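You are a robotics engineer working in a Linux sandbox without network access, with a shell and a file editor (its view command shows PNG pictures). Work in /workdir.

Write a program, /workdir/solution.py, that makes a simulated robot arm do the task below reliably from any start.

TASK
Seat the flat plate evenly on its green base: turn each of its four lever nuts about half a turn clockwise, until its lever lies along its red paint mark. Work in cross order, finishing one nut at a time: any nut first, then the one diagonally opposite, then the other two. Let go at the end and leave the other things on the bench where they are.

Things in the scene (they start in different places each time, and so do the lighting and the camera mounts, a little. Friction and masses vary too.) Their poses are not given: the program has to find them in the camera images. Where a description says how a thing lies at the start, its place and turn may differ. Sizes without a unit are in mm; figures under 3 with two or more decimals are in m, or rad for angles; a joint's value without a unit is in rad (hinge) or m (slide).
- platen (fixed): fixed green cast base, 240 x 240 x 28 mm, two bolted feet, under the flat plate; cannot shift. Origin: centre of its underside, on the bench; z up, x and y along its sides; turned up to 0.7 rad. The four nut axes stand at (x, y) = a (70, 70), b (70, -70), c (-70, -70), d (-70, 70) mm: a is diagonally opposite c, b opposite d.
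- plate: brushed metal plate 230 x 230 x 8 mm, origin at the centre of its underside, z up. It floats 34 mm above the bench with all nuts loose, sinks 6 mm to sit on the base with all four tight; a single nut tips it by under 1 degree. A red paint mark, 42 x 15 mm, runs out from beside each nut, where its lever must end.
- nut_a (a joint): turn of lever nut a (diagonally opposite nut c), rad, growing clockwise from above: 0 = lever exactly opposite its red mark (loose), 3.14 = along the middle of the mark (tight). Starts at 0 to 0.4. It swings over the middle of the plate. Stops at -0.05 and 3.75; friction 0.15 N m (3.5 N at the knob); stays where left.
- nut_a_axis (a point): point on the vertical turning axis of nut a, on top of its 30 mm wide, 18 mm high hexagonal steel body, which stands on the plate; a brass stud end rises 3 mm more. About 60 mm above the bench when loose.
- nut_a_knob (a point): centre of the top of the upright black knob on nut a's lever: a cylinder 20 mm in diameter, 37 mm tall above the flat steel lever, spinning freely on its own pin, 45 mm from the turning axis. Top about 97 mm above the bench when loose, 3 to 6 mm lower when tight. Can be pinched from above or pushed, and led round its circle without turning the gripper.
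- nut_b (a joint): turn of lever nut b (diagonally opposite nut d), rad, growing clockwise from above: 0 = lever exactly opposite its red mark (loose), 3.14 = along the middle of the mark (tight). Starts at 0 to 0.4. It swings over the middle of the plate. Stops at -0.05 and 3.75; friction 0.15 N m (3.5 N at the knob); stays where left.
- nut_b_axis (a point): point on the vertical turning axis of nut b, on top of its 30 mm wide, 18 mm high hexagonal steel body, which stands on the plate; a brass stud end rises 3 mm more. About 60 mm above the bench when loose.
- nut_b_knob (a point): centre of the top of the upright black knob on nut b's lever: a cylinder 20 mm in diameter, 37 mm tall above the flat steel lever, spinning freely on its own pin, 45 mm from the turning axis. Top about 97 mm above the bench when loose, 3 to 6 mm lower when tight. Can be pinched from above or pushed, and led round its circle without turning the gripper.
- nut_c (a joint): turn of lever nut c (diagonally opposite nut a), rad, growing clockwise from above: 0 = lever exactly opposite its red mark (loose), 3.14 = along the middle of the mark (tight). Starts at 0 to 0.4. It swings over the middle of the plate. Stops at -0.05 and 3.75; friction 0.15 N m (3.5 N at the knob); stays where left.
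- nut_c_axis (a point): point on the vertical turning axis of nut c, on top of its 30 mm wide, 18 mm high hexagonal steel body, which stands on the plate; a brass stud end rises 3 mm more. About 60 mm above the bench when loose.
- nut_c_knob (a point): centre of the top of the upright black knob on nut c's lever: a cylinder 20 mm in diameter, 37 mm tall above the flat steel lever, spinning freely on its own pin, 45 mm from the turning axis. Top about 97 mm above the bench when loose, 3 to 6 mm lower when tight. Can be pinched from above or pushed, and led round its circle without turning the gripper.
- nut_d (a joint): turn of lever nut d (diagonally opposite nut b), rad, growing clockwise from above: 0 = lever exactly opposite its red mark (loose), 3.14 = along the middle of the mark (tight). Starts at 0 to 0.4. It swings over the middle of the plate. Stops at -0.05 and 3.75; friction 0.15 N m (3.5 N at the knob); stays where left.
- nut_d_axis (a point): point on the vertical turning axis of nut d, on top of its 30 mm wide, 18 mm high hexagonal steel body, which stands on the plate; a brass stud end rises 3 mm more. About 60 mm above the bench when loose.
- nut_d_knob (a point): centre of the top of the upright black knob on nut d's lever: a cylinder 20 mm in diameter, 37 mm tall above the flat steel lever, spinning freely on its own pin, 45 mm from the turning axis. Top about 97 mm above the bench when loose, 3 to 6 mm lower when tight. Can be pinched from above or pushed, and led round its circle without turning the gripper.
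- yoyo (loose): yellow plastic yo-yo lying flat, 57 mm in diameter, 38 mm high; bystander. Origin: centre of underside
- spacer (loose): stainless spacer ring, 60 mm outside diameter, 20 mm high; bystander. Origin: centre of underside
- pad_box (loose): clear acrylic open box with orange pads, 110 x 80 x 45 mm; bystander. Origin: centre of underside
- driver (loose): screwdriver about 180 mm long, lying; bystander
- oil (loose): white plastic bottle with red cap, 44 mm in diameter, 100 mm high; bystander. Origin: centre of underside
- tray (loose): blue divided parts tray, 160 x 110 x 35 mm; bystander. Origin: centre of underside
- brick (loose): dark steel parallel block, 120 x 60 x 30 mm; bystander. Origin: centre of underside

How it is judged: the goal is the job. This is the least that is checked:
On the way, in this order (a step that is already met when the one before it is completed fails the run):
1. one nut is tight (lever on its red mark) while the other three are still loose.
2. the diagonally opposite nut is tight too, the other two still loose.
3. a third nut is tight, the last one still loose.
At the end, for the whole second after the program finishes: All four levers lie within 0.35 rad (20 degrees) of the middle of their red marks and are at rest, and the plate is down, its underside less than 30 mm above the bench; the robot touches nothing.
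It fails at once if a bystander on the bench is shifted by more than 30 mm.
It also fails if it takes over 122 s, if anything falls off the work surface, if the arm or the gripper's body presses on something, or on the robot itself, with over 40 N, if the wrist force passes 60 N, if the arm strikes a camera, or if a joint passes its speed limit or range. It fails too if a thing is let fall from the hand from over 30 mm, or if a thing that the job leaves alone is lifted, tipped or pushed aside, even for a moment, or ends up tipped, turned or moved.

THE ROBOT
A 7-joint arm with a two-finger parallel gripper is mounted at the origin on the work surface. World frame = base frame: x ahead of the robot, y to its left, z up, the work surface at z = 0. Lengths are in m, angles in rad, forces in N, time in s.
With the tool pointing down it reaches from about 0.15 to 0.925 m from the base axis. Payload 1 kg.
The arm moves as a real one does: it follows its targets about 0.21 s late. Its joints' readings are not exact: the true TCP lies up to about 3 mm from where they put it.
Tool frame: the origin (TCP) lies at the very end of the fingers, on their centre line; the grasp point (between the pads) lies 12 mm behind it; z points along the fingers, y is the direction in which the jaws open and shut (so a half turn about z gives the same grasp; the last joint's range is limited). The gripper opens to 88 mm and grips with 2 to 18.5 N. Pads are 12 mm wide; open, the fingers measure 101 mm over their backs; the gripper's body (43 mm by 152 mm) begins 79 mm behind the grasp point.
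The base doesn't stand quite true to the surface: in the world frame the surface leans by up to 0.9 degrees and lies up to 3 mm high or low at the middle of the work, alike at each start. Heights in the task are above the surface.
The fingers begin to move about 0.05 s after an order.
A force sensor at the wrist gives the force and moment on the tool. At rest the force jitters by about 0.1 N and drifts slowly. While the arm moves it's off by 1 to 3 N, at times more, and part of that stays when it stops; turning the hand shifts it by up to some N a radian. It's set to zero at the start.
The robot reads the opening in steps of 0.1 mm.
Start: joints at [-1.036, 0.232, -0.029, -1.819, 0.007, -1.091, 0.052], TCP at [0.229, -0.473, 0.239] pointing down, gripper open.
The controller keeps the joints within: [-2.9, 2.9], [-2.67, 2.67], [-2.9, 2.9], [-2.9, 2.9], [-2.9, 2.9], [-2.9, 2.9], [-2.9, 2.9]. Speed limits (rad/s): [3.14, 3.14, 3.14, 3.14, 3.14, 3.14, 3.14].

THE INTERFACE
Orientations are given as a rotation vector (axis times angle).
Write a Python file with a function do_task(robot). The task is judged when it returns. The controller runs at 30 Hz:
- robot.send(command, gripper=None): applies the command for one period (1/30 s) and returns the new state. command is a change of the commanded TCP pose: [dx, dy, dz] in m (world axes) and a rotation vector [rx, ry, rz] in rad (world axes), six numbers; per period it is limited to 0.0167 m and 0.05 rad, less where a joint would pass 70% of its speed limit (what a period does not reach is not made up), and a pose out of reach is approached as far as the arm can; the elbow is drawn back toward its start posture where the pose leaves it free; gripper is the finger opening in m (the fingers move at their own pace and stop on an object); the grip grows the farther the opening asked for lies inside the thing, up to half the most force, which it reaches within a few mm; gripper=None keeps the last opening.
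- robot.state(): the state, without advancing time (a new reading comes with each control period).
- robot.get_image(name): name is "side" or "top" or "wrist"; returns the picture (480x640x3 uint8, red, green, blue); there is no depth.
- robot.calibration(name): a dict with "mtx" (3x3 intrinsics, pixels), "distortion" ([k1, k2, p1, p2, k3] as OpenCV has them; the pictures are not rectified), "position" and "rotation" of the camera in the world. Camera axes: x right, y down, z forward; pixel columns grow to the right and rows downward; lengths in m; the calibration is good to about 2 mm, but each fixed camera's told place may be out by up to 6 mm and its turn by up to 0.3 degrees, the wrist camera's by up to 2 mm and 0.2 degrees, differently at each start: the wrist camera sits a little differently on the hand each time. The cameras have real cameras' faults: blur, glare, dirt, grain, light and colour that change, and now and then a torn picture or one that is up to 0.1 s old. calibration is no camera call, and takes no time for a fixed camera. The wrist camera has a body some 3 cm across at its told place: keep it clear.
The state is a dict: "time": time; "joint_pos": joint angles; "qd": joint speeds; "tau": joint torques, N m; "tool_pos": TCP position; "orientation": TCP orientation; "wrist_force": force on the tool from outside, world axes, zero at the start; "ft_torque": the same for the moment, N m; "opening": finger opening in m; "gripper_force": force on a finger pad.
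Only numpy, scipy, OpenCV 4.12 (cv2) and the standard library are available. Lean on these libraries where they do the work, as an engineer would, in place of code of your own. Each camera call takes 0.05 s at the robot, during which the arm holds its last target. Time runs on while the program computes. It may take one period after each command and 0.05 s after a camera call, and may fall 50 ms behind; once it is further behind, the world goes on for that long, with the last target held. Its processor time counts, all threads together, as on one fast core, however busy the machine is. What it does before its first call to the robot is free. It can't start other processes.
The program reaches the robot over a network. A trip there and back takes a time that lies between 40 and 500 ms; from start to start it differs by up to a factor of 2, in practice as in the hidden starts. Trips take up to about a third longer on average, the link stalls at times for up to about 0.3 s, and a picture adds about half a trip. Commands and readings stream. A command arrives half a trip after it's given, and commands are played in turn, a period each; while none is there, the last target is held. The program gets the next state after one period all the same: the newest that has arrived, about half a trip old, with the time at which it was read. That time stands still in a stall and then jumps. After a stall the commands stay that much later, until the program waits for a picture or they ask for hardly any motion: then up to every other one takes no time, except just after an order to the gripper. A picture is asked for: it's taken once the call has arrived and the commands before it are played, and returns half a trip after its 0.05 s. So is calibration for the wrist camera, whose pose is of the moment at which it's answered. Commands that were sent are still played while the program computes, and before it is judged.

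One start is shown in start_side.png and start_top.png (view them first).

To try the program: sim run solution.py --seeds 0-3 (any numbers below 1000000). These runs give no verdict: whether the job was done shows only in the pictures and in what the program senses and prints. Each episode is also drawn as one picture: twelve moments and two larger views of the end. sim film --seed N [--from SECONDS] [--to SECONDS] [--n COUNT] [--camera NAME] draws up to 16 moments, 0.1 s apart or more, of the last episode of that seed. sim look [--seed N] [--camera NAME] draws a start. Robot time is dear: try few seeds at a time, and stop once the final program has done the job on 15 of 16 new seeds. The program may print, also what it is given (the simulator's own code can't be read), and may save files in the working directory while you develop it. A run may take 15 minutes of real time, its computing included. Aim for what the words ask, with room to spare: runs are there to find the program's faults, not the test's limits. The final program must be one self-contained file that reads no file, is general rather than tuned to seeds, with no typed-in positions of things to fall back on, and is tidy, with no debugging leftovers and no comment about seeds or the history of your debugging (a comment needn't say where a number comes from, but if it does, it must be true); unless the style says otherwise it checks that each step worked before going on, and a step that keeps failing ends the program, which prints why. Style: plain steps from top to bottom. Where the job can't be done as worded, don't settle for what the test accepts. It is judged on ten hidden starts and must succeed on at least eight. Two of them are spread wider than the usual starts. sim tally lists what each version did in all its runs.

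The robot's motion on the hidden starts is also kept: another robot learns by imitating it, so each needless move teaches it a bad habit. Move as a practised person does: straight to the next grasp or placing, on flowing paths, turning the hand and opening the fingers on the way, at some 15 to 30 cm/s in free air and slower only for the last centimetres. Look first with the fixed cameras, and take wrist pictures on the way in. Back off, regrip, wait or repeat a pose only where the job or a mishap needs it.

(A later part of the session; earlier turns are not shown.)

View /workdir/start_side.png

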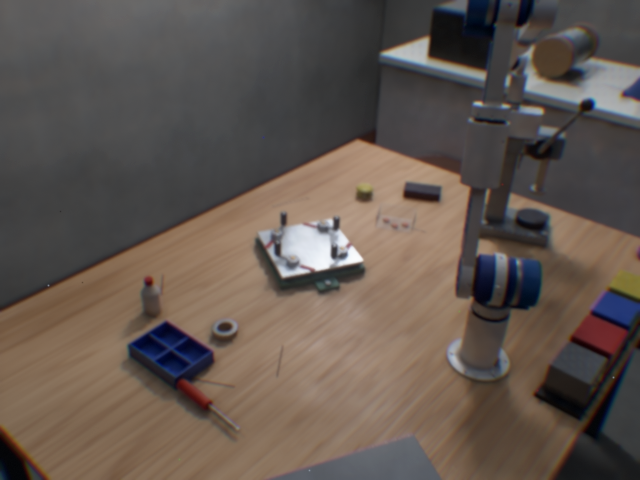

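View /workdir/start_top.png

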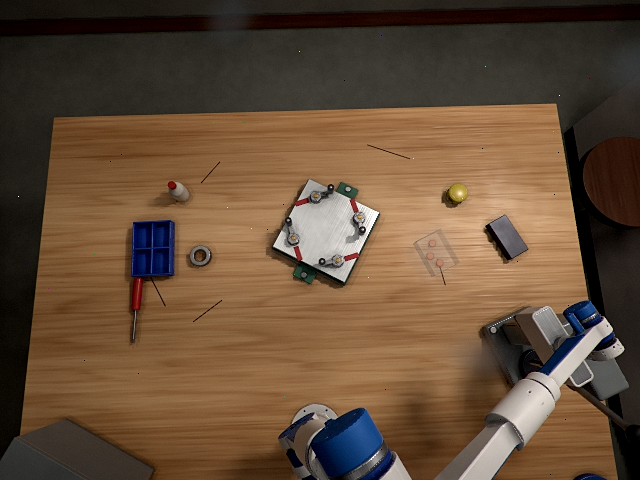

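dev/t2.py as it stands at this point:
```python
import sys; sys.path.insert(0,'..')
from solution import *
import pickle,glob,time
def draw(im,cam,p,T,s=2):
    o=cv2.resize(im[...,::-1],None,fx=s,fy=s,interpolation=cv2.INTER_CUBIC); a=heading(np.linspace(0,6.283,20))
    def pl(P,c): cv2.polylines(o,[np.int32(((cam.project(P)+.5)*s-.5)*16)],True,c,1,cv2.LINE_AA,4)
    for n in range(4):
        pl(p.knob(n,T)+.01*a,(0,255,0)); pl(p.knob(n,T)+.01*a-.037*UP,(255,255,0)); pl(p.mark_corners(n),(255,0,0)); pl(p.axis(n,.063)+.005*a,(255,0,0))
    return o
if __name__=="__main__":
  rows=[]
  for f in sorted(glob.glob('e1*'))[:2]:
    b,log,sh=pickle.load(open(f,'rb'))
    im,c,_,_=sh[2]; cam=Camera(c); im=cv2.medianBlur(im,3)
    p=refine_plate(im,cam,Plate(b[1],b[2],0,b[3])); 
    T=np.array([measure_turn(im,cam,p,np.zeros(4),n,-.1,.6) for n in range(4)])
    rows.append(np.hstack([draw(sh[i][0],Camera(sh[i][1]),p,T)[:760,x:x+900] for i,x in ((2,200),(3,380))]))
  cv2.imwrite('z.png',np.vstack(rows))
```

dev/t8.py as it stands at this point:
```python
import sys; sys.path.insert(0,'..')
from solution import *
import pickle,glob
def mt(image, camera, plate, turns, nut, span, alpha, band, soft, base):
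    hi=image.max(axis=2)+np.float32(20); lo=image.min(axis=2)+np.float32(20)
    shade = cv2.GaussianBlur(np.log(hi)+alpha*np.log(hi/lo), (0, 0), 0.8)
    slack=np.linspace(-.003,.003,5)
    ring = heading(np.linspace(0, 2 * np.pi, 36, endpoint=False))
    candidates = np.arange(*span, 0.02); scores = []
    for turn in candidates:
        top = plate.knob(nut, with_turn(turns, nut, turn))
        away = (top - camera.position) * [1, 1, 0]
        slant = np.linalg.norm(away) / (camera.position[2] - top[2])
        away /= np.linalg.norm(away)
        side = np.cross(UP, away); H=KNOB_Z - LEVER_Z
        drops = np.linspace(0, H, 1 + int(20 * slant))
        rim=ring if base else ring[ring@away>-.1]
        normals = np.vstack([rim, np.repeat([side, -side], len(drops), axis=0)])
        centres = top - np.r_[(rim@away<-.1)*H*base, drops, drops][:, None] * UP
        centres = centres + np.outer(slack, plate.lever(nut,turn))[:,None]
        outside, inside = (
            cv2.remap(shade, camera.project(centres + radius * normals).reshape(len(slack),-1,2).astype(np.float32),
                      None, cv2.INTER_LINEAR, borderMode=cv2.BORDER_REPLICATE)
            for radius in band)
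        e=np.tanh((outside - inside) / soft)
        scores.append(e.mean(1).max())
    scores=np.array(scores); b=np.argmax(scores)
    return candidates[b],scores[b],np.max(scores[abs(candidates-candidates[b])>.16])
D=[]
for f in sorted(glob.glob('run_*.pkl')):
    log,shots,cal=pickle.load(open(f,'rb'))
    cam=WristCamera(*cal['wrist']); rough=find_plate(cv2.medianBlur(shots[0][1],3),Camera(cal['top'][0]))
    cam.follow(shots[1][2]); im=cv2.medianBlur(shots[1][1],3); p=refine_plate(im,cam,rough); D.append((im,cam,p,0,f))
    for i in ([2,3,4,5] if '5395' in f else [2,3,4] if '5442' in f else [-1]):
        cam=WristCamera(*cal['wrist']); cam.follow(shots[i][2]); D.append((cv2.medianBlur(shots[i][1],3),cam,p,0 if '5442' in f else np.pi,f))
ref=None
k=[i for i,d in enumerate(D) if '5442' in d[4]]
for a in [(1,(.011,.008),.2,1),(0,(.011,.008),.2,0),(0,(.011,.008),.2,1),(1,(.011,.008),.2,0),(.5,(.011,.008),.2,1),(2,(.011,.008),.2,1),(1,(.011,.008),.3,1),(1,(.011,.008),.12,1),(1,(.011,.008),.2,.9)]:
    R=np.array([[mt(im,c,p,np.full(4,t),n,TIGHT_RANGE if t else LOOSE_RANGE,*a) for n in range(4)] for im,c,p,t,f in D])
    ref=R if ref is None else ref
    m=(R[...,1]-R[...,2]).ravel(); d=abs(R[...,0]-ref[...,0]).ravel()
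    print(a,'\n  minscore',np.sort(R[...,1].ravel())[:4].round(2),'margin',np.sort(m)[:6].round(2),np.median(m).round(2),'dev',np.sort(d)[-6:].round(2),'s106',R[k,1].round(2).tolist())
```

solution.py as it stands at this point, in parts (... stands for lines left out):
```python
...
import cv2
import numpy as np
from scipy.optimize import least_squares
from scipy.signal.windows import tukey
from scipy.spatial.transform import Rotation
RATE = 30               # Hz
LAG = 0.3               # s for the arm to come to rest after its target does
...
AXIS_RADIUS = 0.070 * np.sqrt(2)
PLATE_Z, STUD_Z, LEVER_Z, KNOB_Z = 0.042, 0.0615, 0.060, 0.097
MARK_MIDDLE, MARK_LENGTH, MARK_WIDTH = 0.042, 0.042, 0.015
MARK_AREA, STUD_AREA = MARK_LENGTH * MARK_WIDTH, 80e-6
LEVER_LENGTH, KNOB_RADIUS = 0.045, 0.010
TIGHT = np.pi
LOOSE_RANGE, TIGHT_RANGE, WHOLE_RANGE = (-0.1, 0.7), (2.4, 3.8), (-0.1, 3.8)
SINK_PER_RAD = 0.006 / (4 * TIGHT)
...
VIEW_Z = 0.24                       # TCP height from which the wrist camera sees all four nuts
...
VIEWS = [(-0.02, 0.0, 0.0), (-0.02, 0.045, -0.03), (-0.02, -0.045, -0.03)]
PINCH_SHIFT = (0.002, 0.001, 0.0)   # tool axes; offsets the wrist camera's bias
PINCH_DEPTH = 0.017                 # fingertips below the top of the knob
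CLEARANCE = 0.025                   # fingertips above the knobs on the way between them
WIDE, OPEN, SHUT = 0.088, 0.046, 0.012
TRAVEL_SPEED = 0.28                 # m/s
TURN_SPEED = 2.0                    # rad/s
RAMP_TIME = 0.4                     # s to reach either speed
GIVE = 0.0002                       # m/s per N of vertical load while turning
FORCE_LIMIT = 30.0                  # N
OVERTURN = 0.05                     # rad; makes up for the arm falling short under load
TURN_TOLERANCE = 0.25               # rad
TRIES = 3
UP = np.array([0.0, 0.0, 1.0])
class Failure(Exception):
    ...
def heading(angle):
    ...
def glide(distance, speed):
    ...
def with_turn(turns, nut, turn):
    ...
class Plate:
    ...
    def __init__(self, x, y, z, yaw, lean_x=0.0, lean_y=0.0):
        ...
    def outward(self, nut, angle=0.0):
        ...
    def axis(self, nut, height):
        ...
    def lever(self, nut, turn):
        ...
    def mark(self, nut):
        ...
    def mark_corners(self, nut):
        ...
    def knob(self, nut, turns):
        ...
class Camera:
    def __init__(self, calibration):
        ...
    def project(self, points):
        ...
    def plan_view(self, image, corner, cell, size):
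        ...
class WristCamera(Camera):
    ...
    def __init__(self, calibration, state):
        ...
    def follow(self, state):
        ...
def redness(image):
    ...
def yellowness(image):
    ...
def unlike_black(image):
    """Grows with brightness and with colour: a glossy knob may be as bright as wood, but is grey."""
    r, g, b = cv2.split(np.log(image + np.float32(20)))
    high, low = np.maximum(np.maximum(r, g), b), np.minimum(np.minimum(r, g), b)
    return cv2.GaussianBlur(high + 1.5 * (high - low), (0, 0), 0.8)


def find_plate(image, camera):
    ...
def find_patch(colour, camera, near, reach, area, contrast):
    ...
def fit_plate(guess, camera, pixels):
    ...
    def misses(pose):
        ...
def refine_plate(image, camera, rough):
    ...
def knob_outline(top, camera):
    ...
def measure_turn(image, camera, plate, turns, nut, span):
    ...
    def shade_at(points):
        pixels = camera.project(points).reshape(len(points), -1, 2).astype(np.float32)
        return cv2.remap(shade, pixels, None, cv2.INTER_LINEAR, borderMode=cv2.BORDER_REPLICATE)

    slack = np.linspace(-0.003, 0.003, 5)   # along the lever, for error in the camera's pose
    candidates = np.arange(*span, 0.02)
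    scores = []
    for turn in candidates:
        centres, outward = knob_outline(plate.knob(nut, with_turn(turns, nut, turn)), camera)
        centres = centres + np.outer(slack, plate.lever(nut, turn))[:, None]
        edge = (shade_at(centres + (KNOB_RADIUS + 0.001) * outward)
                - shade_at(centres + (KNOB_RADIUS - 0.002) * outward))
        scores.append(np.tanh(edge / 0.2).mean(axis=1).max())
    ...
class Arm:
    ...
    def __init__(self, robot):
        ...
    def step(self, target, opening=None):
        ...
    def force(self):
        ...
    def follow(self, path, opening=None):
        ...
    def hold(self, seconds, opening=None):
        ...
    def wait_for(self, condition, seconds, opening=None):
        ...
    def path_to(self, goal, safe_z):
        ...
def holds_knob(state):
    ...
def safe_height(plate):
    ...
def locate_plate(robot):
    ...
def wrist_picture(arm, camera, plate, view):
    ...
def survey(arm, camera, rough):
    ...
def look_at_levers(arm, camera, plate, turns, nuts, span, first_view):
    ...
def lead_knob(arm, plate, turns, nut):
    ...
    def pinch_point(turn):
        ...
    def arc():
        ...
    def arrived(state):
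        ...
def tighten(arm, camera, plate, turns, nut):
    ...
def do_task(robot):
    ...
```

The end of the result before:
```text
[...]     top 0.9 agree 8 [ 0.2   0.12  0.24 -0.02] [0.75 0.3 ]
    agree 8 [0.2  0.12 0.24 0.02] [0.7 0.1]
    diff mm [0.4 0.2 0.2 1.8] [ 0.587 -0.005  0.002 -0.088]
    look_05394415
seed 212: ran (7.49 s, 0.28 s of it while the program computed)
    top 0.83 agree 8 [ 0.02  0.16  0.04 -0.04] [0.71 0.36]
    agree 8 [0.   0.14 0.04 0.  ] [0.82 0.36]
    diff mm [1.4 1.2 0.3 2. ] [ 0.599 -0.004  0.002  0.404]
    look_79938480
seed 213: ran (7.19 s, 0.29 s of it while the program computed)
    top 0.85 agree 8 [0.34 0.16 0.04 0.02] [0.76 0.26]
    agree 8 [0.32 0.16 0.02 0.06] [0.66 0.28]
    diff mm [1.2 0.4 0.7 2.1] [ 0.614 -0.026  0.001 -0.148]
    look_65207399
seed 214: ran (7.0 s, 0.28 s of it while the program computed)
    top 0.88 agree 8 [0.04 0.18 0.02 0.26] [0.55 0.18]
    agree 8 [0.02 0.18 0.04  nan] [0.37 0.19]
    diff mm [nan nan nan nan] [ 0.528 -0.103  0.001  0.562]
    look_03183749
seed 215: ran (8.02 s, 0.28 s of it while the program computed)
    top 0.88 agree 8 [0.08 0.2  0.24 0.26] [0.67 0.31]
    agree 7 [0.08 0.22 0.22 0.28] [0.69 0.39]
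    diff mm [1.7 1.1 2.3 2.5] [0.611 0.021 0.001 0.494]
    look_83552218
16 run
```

```bash
cd /workdir/dev; cat > t9.py <<'E'
import sys; sys.path.insert(0,'..')
from solution import *
import pickle
from t2 import draw
I=[]
for f in '03183749','89073179','90482253':
    log,shots,cal=pickle.load(open(f'look_{f}.pkl','rb'))
    cam=WristCamera(*cal['wrist']); rough=find_plate(cv2.medianBlur(shots[0][1],3),Camera(cal['top'][0])); r=[]
    for i in 1,2:
        cam.follow(shots[i][2]); im=cv2.medianBlur(shots[i][1],3); p=refine_plate(im,cam,rough)
        T=np.nan_to_num([measure_turn(im,cam,p,np.zeros(4),n,LOOSE_RANGE) for n in range(4)],nan=.26); r.append(draw(shots[i][1],cam,p,T)[:720,100:1150])
    I.append(np.hstack(r))
cv2.imwrite('z.png',cv2.resize(np.vstack(I),None,fx=.9,fy=.9,interpolation=cv2.INTER_AREA))
E
python3 t9.py
```

View /workdir/dev/z.png

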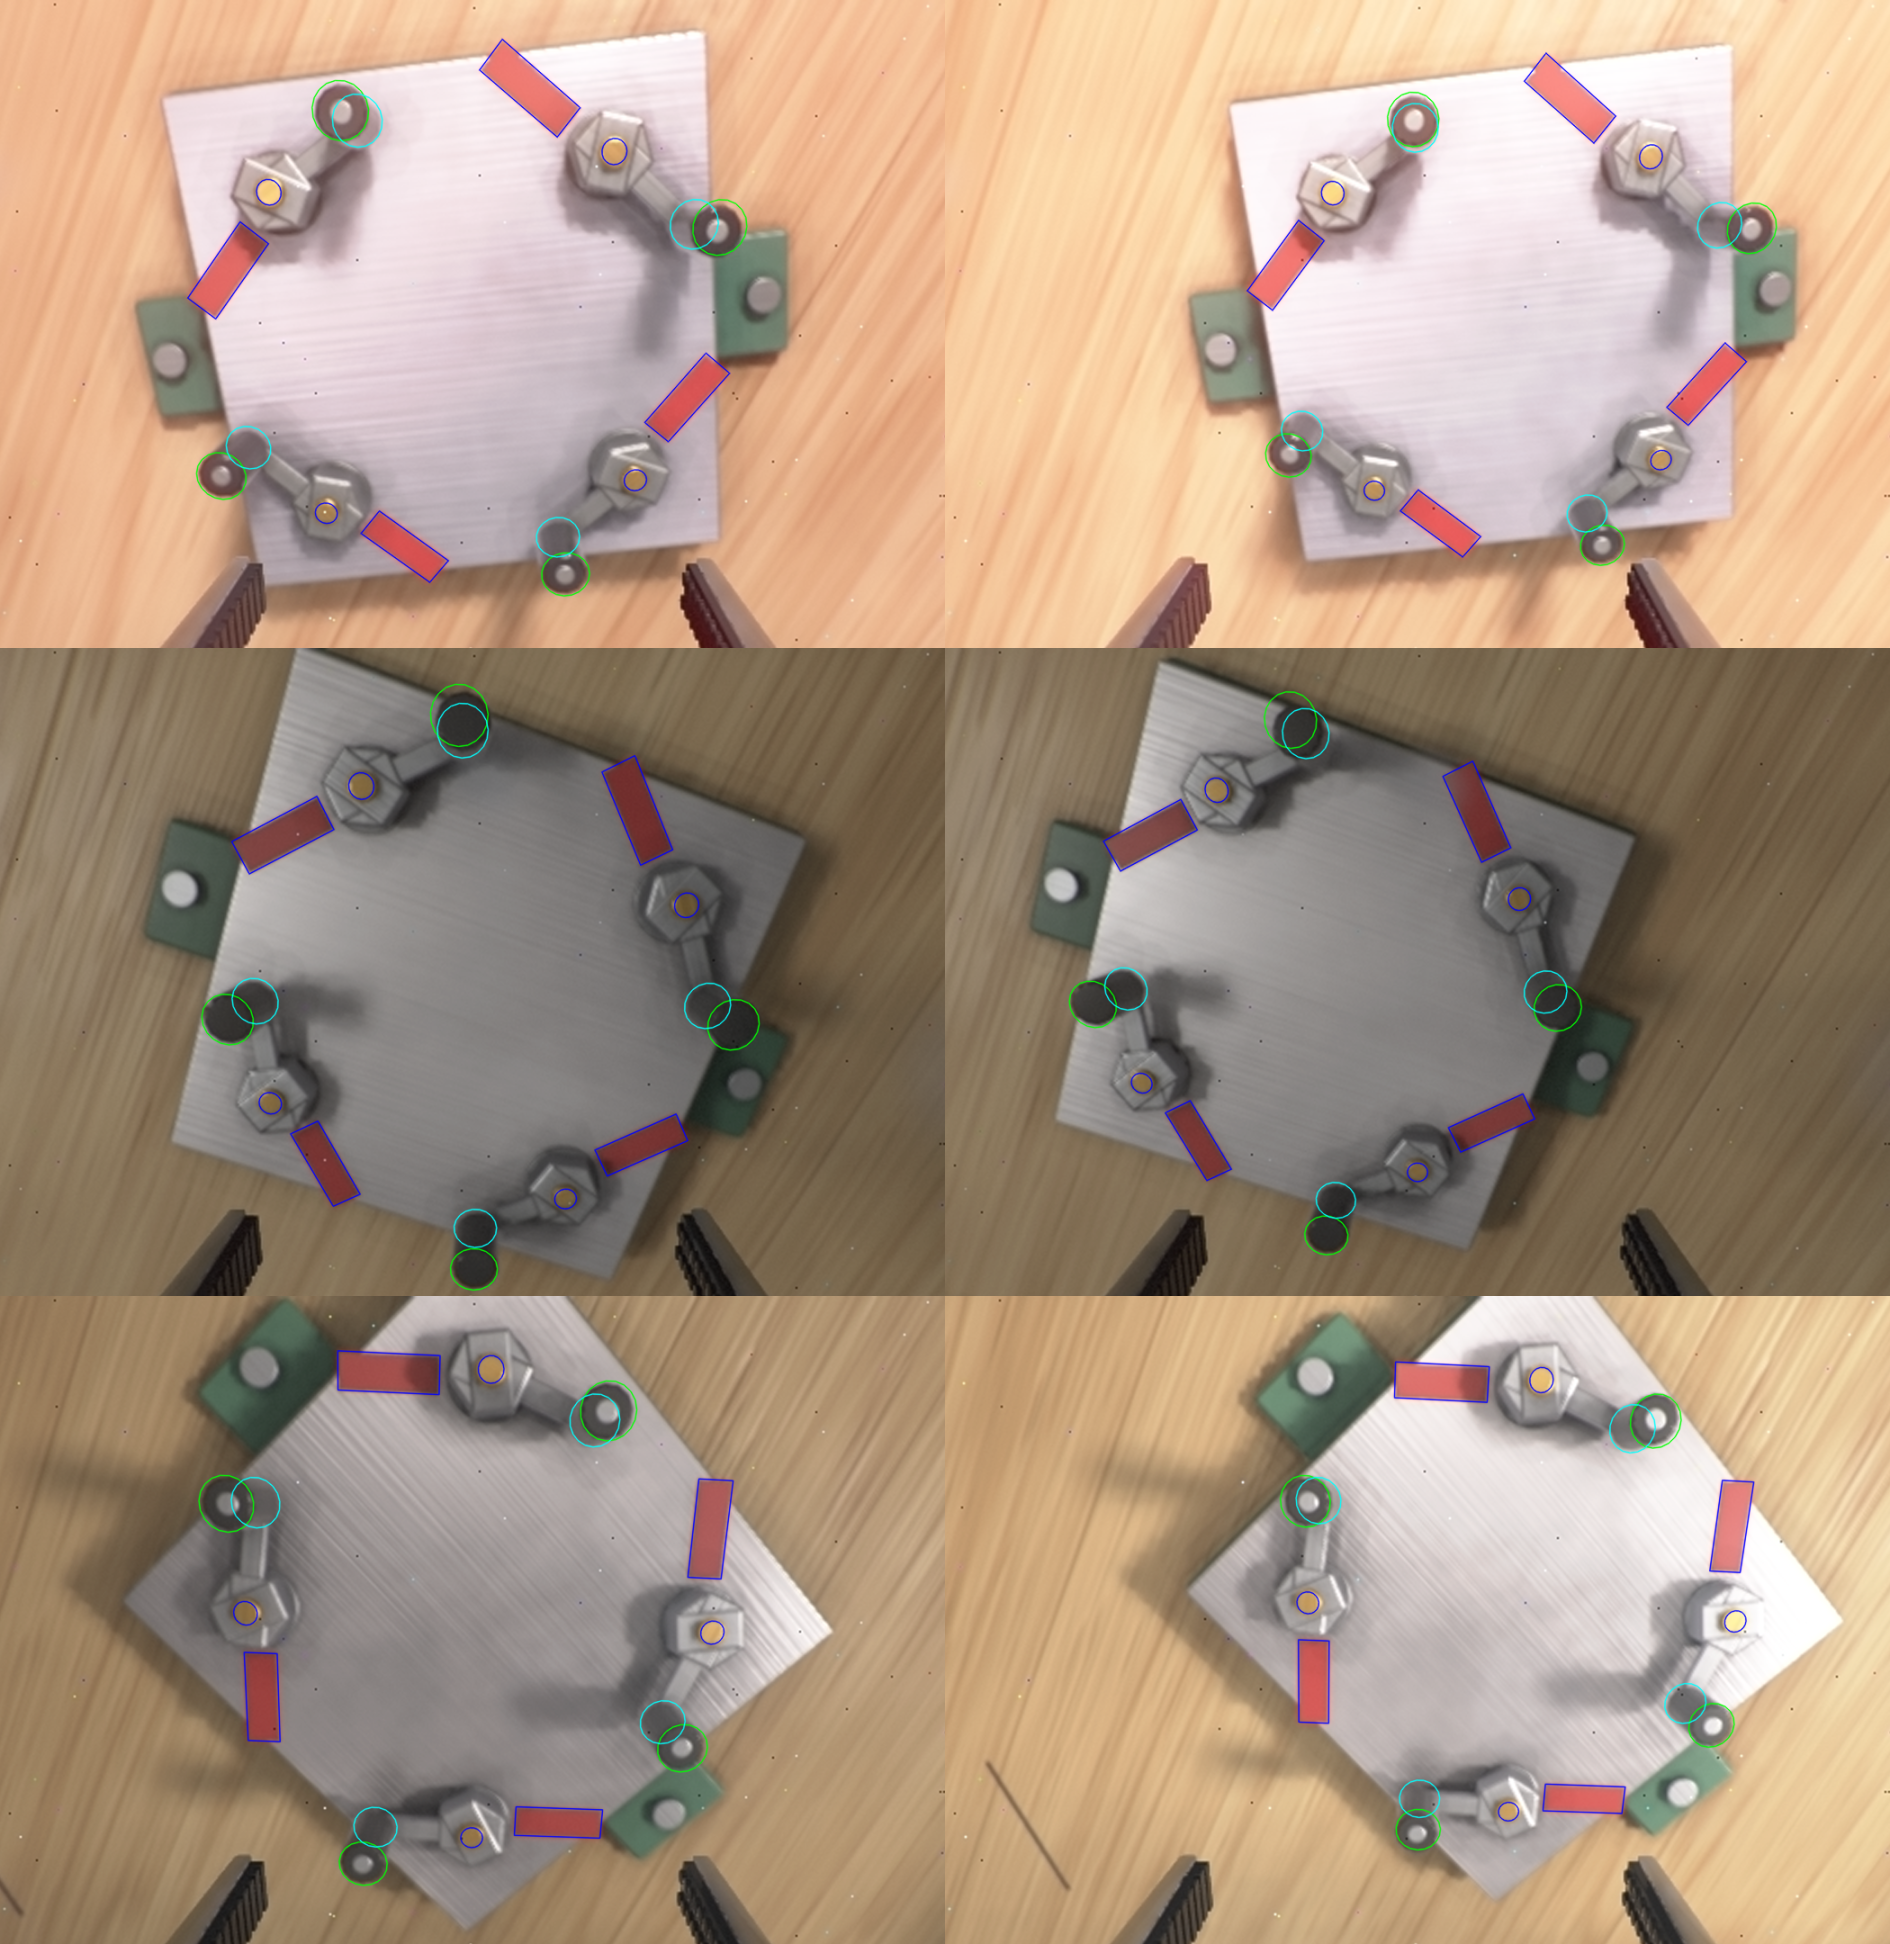

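```bash
cd /workdir/dev; python3 - <<'E'
s=open('t8.py').read()
s=s.replace("shade = cv2.GaussianBlur(np.log(hi)+alpha*np.log(hi/lo), (0, 0), 0.8)","shade = cv2.GaussianBlur(np.dstack([np.log(hi)+a*np.log(hi/lo) for a in alpha]), (0, 0), 0.8)")
s=s.replace("soft, base)","soft, base, comb)").replace("e=np.tanh((outside - inside) / soft)","e=comb(np.tanh((outside - inside) / soft),axis=2)")
s=s.replace("glob.glob('run_*.pkl')","glob.glob('*_????????.pkl')").replace("D.append((cv2.medianBlur(shots[i][1],3),cam,p,0 if '5442' in f else np.pi,f))","D.append((cv2.medianBlur(shots[i][1],3),cam,refine_plate(cv2.medianBlur(shots[i][1],3),cam,rough) if 'look' in f else p,0 if '5442' in f or 'look' in f else np.pi,f))")
i=s.index("for a in [(1"); j=s.index("\n",i)
s=s[:i]+"b=(.011,.008)\nfor a in [((1.5,1.5),b,.2,.95,np.max),((0,1.5),b,.2,.95,np.max),((0,1.5),b,.2,.95,np.mean),((0,1.5),b,.3,.95,np.max),((0,1),b,.3,.95,np.max),((.7,.7),b,.2,.95,np.max)]:"+s[j:]
s+="\n    L=R[[i for i,d in enumerate(D) if 'look' in d[4]]]; dd=abs(L[::2,:,0]-L[1::2,:,0]); print('  view diff',dd.mean().round(3),dd.max().round(2),'min turn',L[...,0].min().round(2),'max',L[...,0].max().round(2))\n"
s=s.replace("R[k,1].round(2).tolist()","R[k[:2],1].round(2).tolist()")
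open('t10.py','w').write(s)
E
python3 t10.py
```

```text
((1.5, 1.5), (0.011, 0.008), 0.2, 0.95, <function max at 0x7f1fba55dff0>) 
  minscore [0.37 0.51 0.51 0.54] margin [0.06 0.09 0.13 0.15 0.16 0.17] 0.41 dev [0. 0. 0. 0. 0. 0.] s106 [[0.22, 0.97, 0.58], [0.24, 0.96, 0.6]]
  view diff 0.015 0.06 min turn -0.08 max 0.4
((0, 1.5), (0.011, 0.008), 0.2, 0.95, <function max at 0x7f1fba55dff0>) 
  minscore [0.53 0.56 0.57 0.58] margin [0.06 0.11 0.12 0.16 0.16 0.16] 0.39 dev [0.02 0.02 0.02 0.02 0.02 0.02] s106 [[0.22, 0.97, 0.59], [0.24, 0.96, 0.61]]
  view diff 0.014 0.06 min turn -0.08 max 0.4
((0, 1.5), (0.011, 0.008), 0.2, 0.95, <function mean at 0x7f1fba55f0b0>) 
  minscore [0.5  0.51 0.52 0.56] margin [0.   0.04 0.06 0.07 0.17 0.17] 0.41 dev [0.04 0.06 0.06 0.06 0.12 0.12] s106 [[0.2, 0.87, 0.58], [0.22, 0.87, 0.6]]
  view diff 0.014 0.14 min turn -0.1 max 0.4
((0, 1.5), (0.011, 0.008), 0.3, 0.95, <function max at 0x7f1fba55dff0>) 
  minscore [0.43 0.43 0.49 0.52] margin [0.08 0.1  0.13 0.16 0.16 0.16] 0.38 dev [0.02 0.02 0.04 0.06 0.06 0.06] s106 [[0.22, 0.9, 0.5], [0.24, 0.9, 0.53]]
  view diff 0.009 0.06 min turn -0.08 max 0.4
((0, 1), (0.011, 0.008), 0.3, 0.95, <function max at 0x7f1fba55dff0>) 
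  minscore [0.41 0.42 0.47 0.5 ] margin [0.03 0.06 0.07 0.13 0.14 0.16] 0.38 dev [0.04 0.04 0.06 0.06 0.06 0.12] s106 [[0.22, 0.86, 0.5], [0.22, 0.85, 0.52]]
  view diff 0.009 0.08 min turn -0.08 max 0.4
((0.7, 0.7), (0.011, 0.008), 0.2, 0.95, <function max at 0x7f1fba55dff0>) 
  minscore [0.5  0.52 0.52 0.56] margin [0.   0.04 0.07 0.08 0.16 0.17] 0.41 dev [0.02 0.02 0.06 0.06 0.1  0.12] s106 [[0.2, 0.9, 0.58], [0.22, 0.9, 0.6]]
  view diff 0.013 0.08 min turn -0.08 max 0.4
```

```bash
cd /workdir; python3 - <<'E'
s=open('solution.py').read()
def rep(a,b):
    global s
    assert s.count(a)==1,a
    s=s.replace(a,b)
rep('''    """Grows with brightness and with colour: a glossy knob may be as bright as wood, but is grey."""''','''    """Two channels: brightness, and brightness plus colour (a glossy knob may be as bright as
    the wood behind it, but stays grey)."""''')
rep("GaussianBlur(high + 1.5 * (high - low), (0, 0), 0.8)","GaussianBlur(np.dstack([high, high + 1.5 * (high - low)]), (0, 0), 0.8)")
rep("np.tanh(edge / 0.2).mean","np.tanh(edge.max(axis=2) / 0.25).mean")
open('solution.py','w').write(s)
E
sim run solution.py --seeds 106 | grep -v printed; sim run solution.py --seeds 300-307 | grep -v printed
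```

```text
seed 106: ran (24.57 s, 0.23 s of it while the program computed)
  peaks (forces smoothed over 0.04 s; joint_speed as a share of its limit): {'wrist_N': 6.88, 'joint_speed': 0.19}
    Done. Levers off their marks by [ 0.08  0.02  0.02 -0.  ] rad.
seed 106 drawn, picture: /workdir/pics/film_49_106.png
1 run
seed 300: ran (27.33 s, 0.24 s of it while the program computed)
  peaks (forces smoothed over 0.04 s; joint_speed as a share of its limit): {'wrist_N': 5.78, 'joint_speed': 0.2}
    Done. Levers off their marks by [0.06 0.04 0.06 0.02] rad.
seed 301: ran (23.74 s, 0.23 s of it while the program computed)
  peaks (forces smoothed over 0.04 s; joint_speed as a share of its limit): {'wrist_N': 8.44, 'joint_speed': 0.21}
    Done. Levers off their marks by [ 0.04 -0.    0.02  0.04] rad.
seed 302: ran (26.56 s, 0.22 s of it while the program computed)
  peaks (forces smoothed over 0.04 s; joint_speed as a share of its limit): {'wrist_N': 6.03, 'joint_speed': 0.19}
    Done. Levers off their marks by [ 0.1   0.06  0.02 -0.  ] rad.
seed 303: ran (24.55 s, 0.23 s of it while the program computed)
  peaks (forces smoothed over 0.04 s; joint_speed as a share of its limit): {'wrist_N': 5.82, 'joint_speed': 0.2}
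    Done. Levers off their marks by [ 0.08  0.06  0.02 -0.06] rad.
seed 304: ran (26.39 s, 0.23 s of it while the program computed)
  peaks (forces smoothed over 0.04 s; joint_speed as a share of its limit): {'wrist_N': 9.44, 'joint_speed': 0.22}
    Done. Levers off their marks by [-0.   -0.02  0.02  0.02] rad.
seed 305: ran (26.54 s, 0.23 s of it while the program computed)
  peaks (forces smoothed over 0.04 s; joint_speed as a share of its limit): {'wrist_N': 5.15, 'joint_speed': 0.2}
    Done. Levers off their marks by [0.08 0.04 0.04 0.06] rad.
seed 306: ran (27.22 s, 0.25 s of it while the program computed)
  peaks (forces smoothed over 0.04 s; joint_speed as a share of its limit): {'wrist_N': 8.47, 'joint_speed': 0.2}
    Done. Levers off their marks by [ 0.02  0.02  0.04 -0.  ] rad.
seed 307: ran (24.56 s, 0.22 s of it while the program computed)
  peaks (forces smoothed over 0.04 s; joint_speed as a share of its limit): {'wrist_N': 6.02, 'joint_speed': 0.19}
    Done. Levers off their marks by [ 0.06  0.04  0.02 -0.02] rad.
seed 300 drawn, picture: /workdir/pics/film_57_300.png
seed 301 drawn, picture: /workdir/pics/film_57_301.png
seed 302 drawn, picture: /workdir/pics/film_57_302.png
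seed 303 drawn, picture: /workdir/pics/film_57_303.png
seed 304 drawn, picture: /workdir/pics/film_57_304.png
seed 305 drawn, picture: /workdir/pics/film_57_305.png
seed 306 drawn, picture: /workdir/pics/film_57_306.png
seed 307 drawn, picture: /workdir/pics/film_57_307.png
8 run
```

```bash
cd /workdir; sim run solution.py --seeds 308-315 | grep -v printed; python3 -c "
import cv2,glob,numpy as np
I=[cv2.resize(cv2.imread(glob.glob(f'pics/film_*_{s}.png')[0])[675:,:600],(480,360),interpolation=cv2.INTER_AREA) for s in range(300,316)]
cv2.imwrite('dev/z.png',np.vstack([np.hstack(I[i:i+4]) for i in range(0,16,4)]))"; cp pics/film_*_312.png dev/f.png; sim tally | tail -8; grep -n -i -e DEV -e seed solution.py; awk 'length>102' solution.py
```

View /workdir/dev/z.png

View /workdir/dev/f.png

```text
seed 308: ran (33.05 s, 0.31 s of it while the program computed)
  peaks (forces smoothed over 0.04 s; joint_speed as a share of its limit): {'wrist_N': 11.05, 'joint_speed': 0.21}
    Nut 3: the fingers missed the knob.
    Done. Levers off their marks by [-0.   -0.02 -0.    0.04] rad.
seed 309: ran (31.63 s, 0.32 s of it while the program computed)
  peaks (forces smoothed over 0.04 s; joint_speed as a share of its limit): {'wrist_N': 10.46, 'joint_speed': 0.2}
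    Nut 0: the lever did not reach its mark.
    Done. Levers off their marks by [-0.02  0.02 -0.   -0.02] rad.
seed 310: ran (26.81 s, 0.25 s of it while the program computed)
  peaks (forces smoothed over 0.04 s; joint_speed as a share of its limit): {'wrist_N': 9.64, 'joint_speed': 0.21}
    Done. Levers off their marks by [-0.04  0.02  0.06  0.02] rad.
seed 311: ran (28.27 s, 0.23 s of it while the program computed)
  peaks (forces smoothed over 0.04 s; joint_speed as a share of its limit): {'wrist_N': 7.86, 'joint_speed': 0.2}
    Done. Levers off their marks by [ 0.1  -0.    0.04  0.02] rad.
seed 312: ran (27.6 s, 0.23 s of it while the program computed)
  peaks (forces smoothed over 0.04 s; joint_speed as a share of its limit): {'wrist_N': 6.2, 'joint_speed': 0.22}
    Done. Levers off their marks by [-0.    0.04  0.1  -0.  ] rad.
seed 313: ran (25.72 s, 0.23 s of it while the program computed)
  peaks (forces smoothed over 0.04 s; joint_speed as a share of its limit): {'wrist_N': 7.6, 'joint_speed': 0.2}
    Done. Levers off their marks by [ 0.08  0.02 -0.    0.02] rad.
seed 314: ran (24.64 s, 0.24 s of it while the program computed)
  peaks (forces smoothed over 0.04 s; joint_speed as a share of its limit): {'wrist_N': 8.25, 'joint_speed': 0.2}
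    Done. Levers off their marks by [-0.02  0.02 -0.    0.04] rad.
seed 315: ran (24.61 s, 0.23 s of it while the program computed)
  peaks (forces smoothed over 0.04 s; joint_speed as a share of its limit): {'wrist_N': 7.6, 'joint_speed': 0.2}
    Done. Levers off their marks by [ 0.08  0.04 -0.   -0.02] rad.
seed 308 drawn, picture: /workdir/pics/film_65_308.png
seed 309 drawn, picture: /workdir/pics/film_65_309.png
seed 310 drawn, picture: /workdir/pics/film_65_310.png
seed 311 drawn, picture: /workdir/pics/film_65_311.png
seed 312 drawn, picture: /workdir/pics/film_65_312.png
seed 313 drawn, picture: /workdir/pics/film_65_313.png
seed 314 drawn, picture: /workdir/pics/film_65_314.png
seed 315 drawn, picture: /workdir/pics/film_65_315.png
8 run
version 5, dev/s2.py: 2 runs, on seeds 25-26; peak wrist force 24 N, highest fall 0 mm, largest shift of a thing to be left alone 0 mm
version 6, dev/s.py: 6 runs, on seeds 24-29; peak wrist force 16 N, highest fall 0 mm, largest shift of a thing to be left alone 0 mm
version 7, dev/s.py: 3 runs, on seeds 24-26; peak wrist force 12 N, highest fall 0 mm, largest shift of a thing to be left alone 0 mm
version 8, dev/s2.py: 1 runs, on seeds 30; peak wrist force 28 N, highest fall 0 mm, largest shift of a thing to be left alone 0 mm
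version 9, solution.py: 8 runs, on seeds 100-107; peak wrist force 8 N, highest fall 0 mm, largest shift of a thing to be left alone 0 mm
version 10, dev/s.py: 2 runs, on seeds 105-106; peak wrist force 8 N, highest fall 0 mm, largest shift of a thing to be left alone 0 mm
version 11, dev/s2.py: 16 runs, on seeds 200-215; peak wrist force 2 N, highest fall 0 mm, largest shift of a thing to be left alone 0 mm
version 12, solution.py as it stands: 17 runs, on seeds 106,300-315; peak wrist force 11 N, highest fall 0 mm, largest shift of a thing to be left alone 0 mm
```

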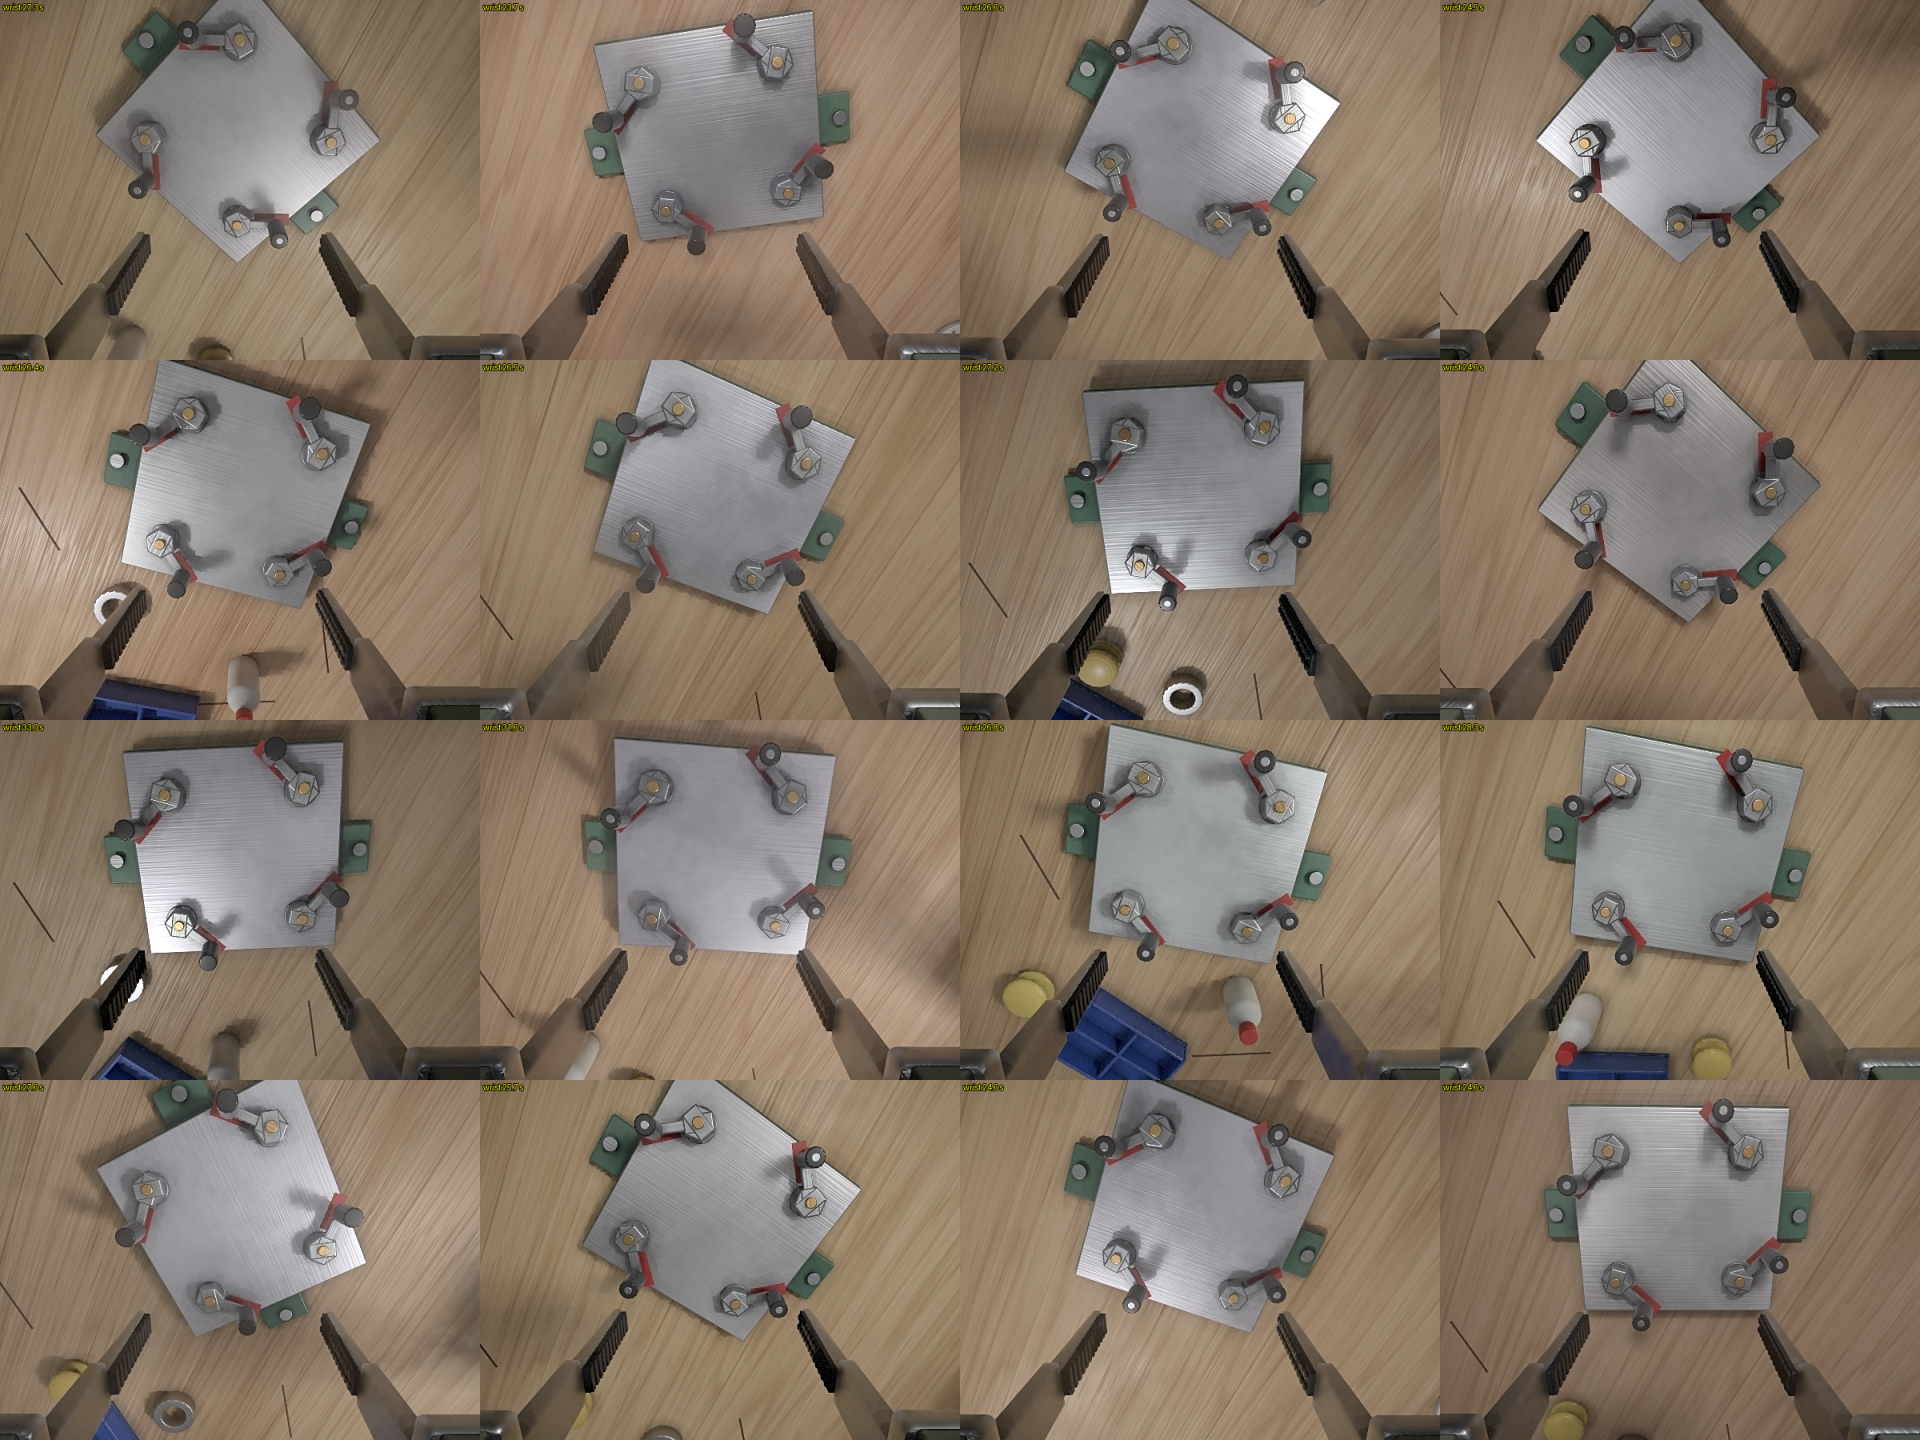

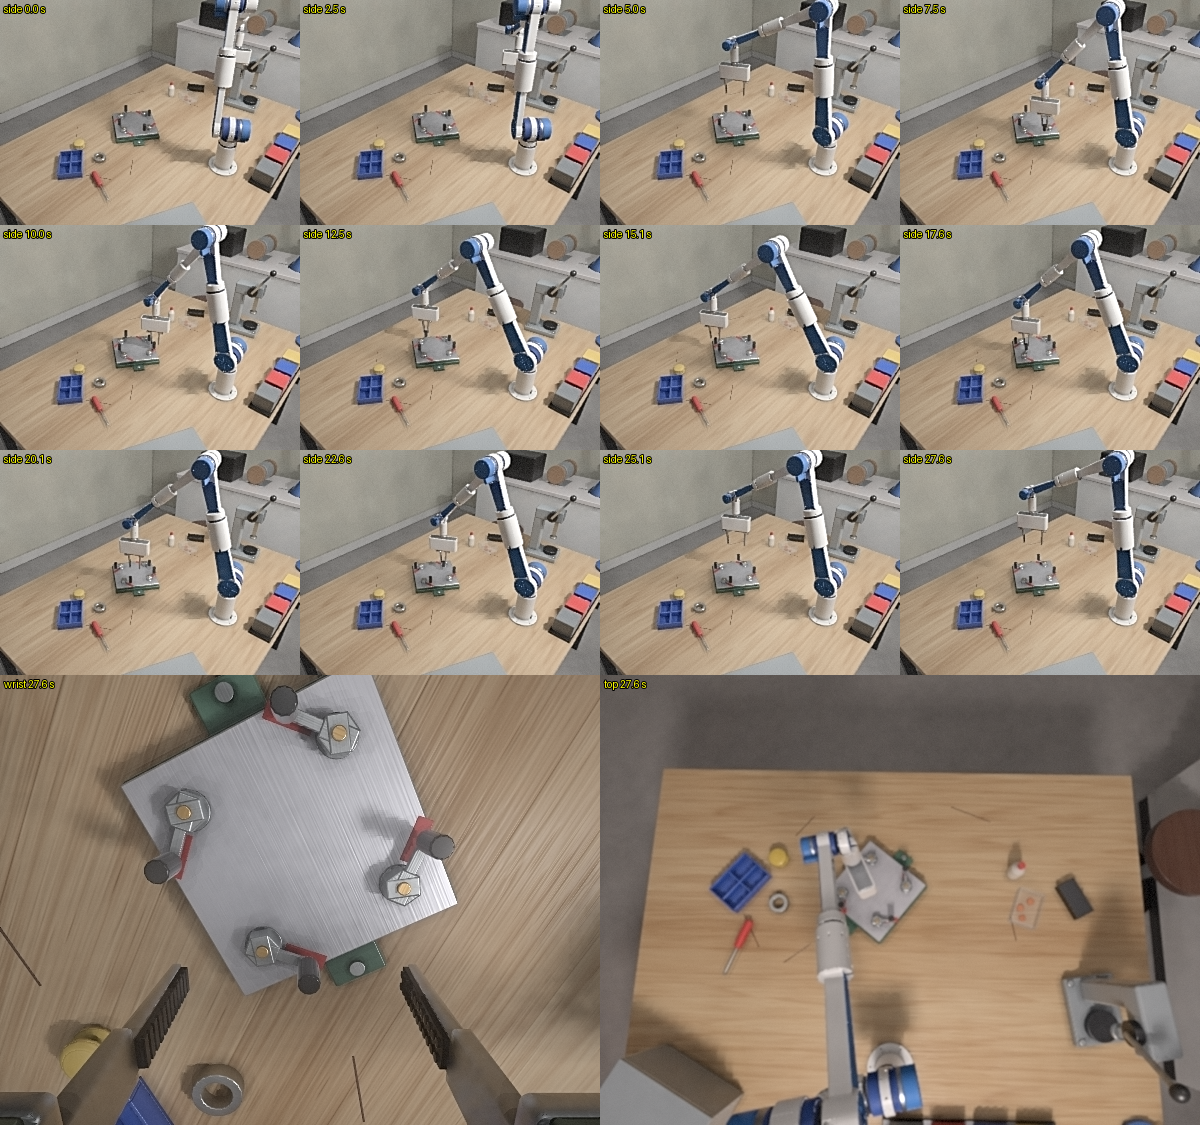

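```bash
cd /workdir; sim film --seed 308 --from 9 --to 18 --n 16 --camera wrist; cp $(ls -t pics/part_*308.png | head -1) dev/f.png
```

View /workdir/dev/f.png

```text
picture: /workdir/pics/part_1_308.png
```

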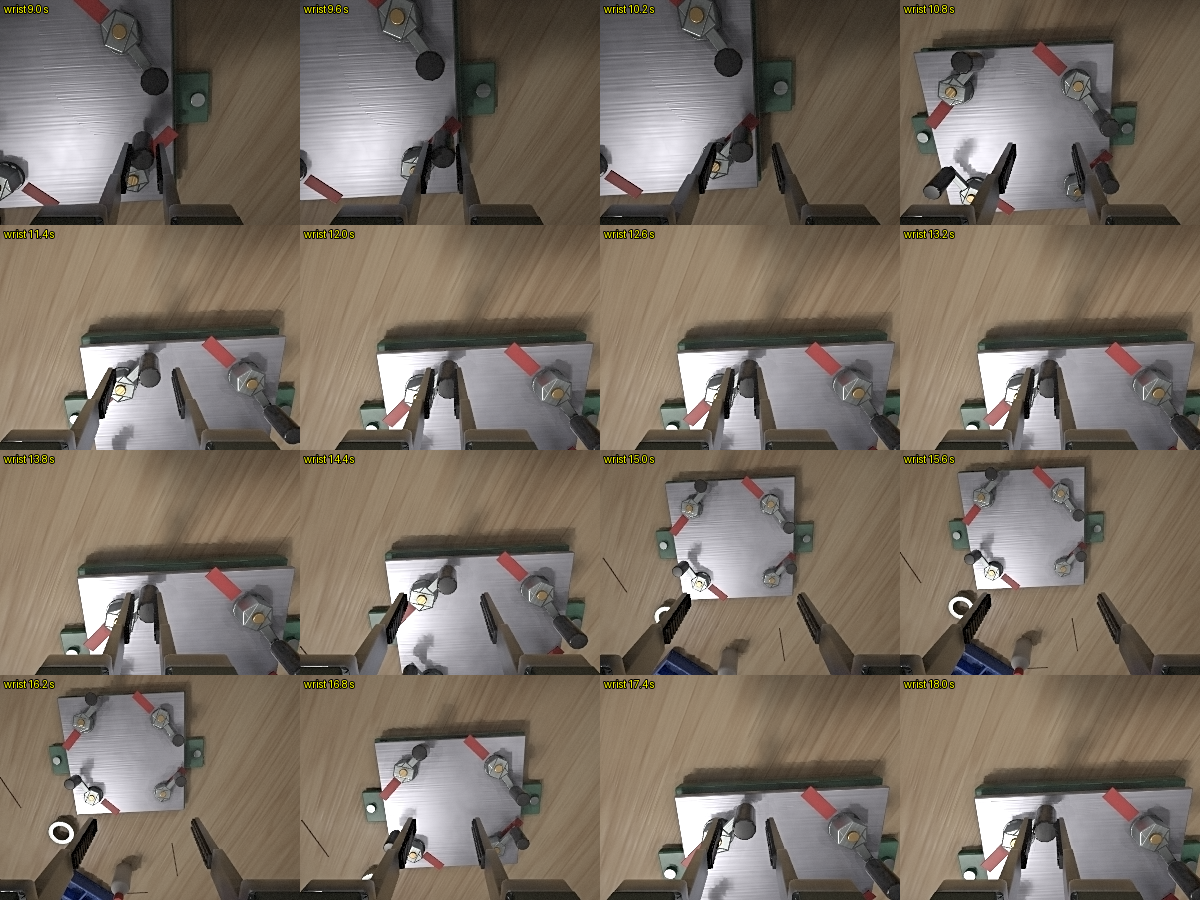

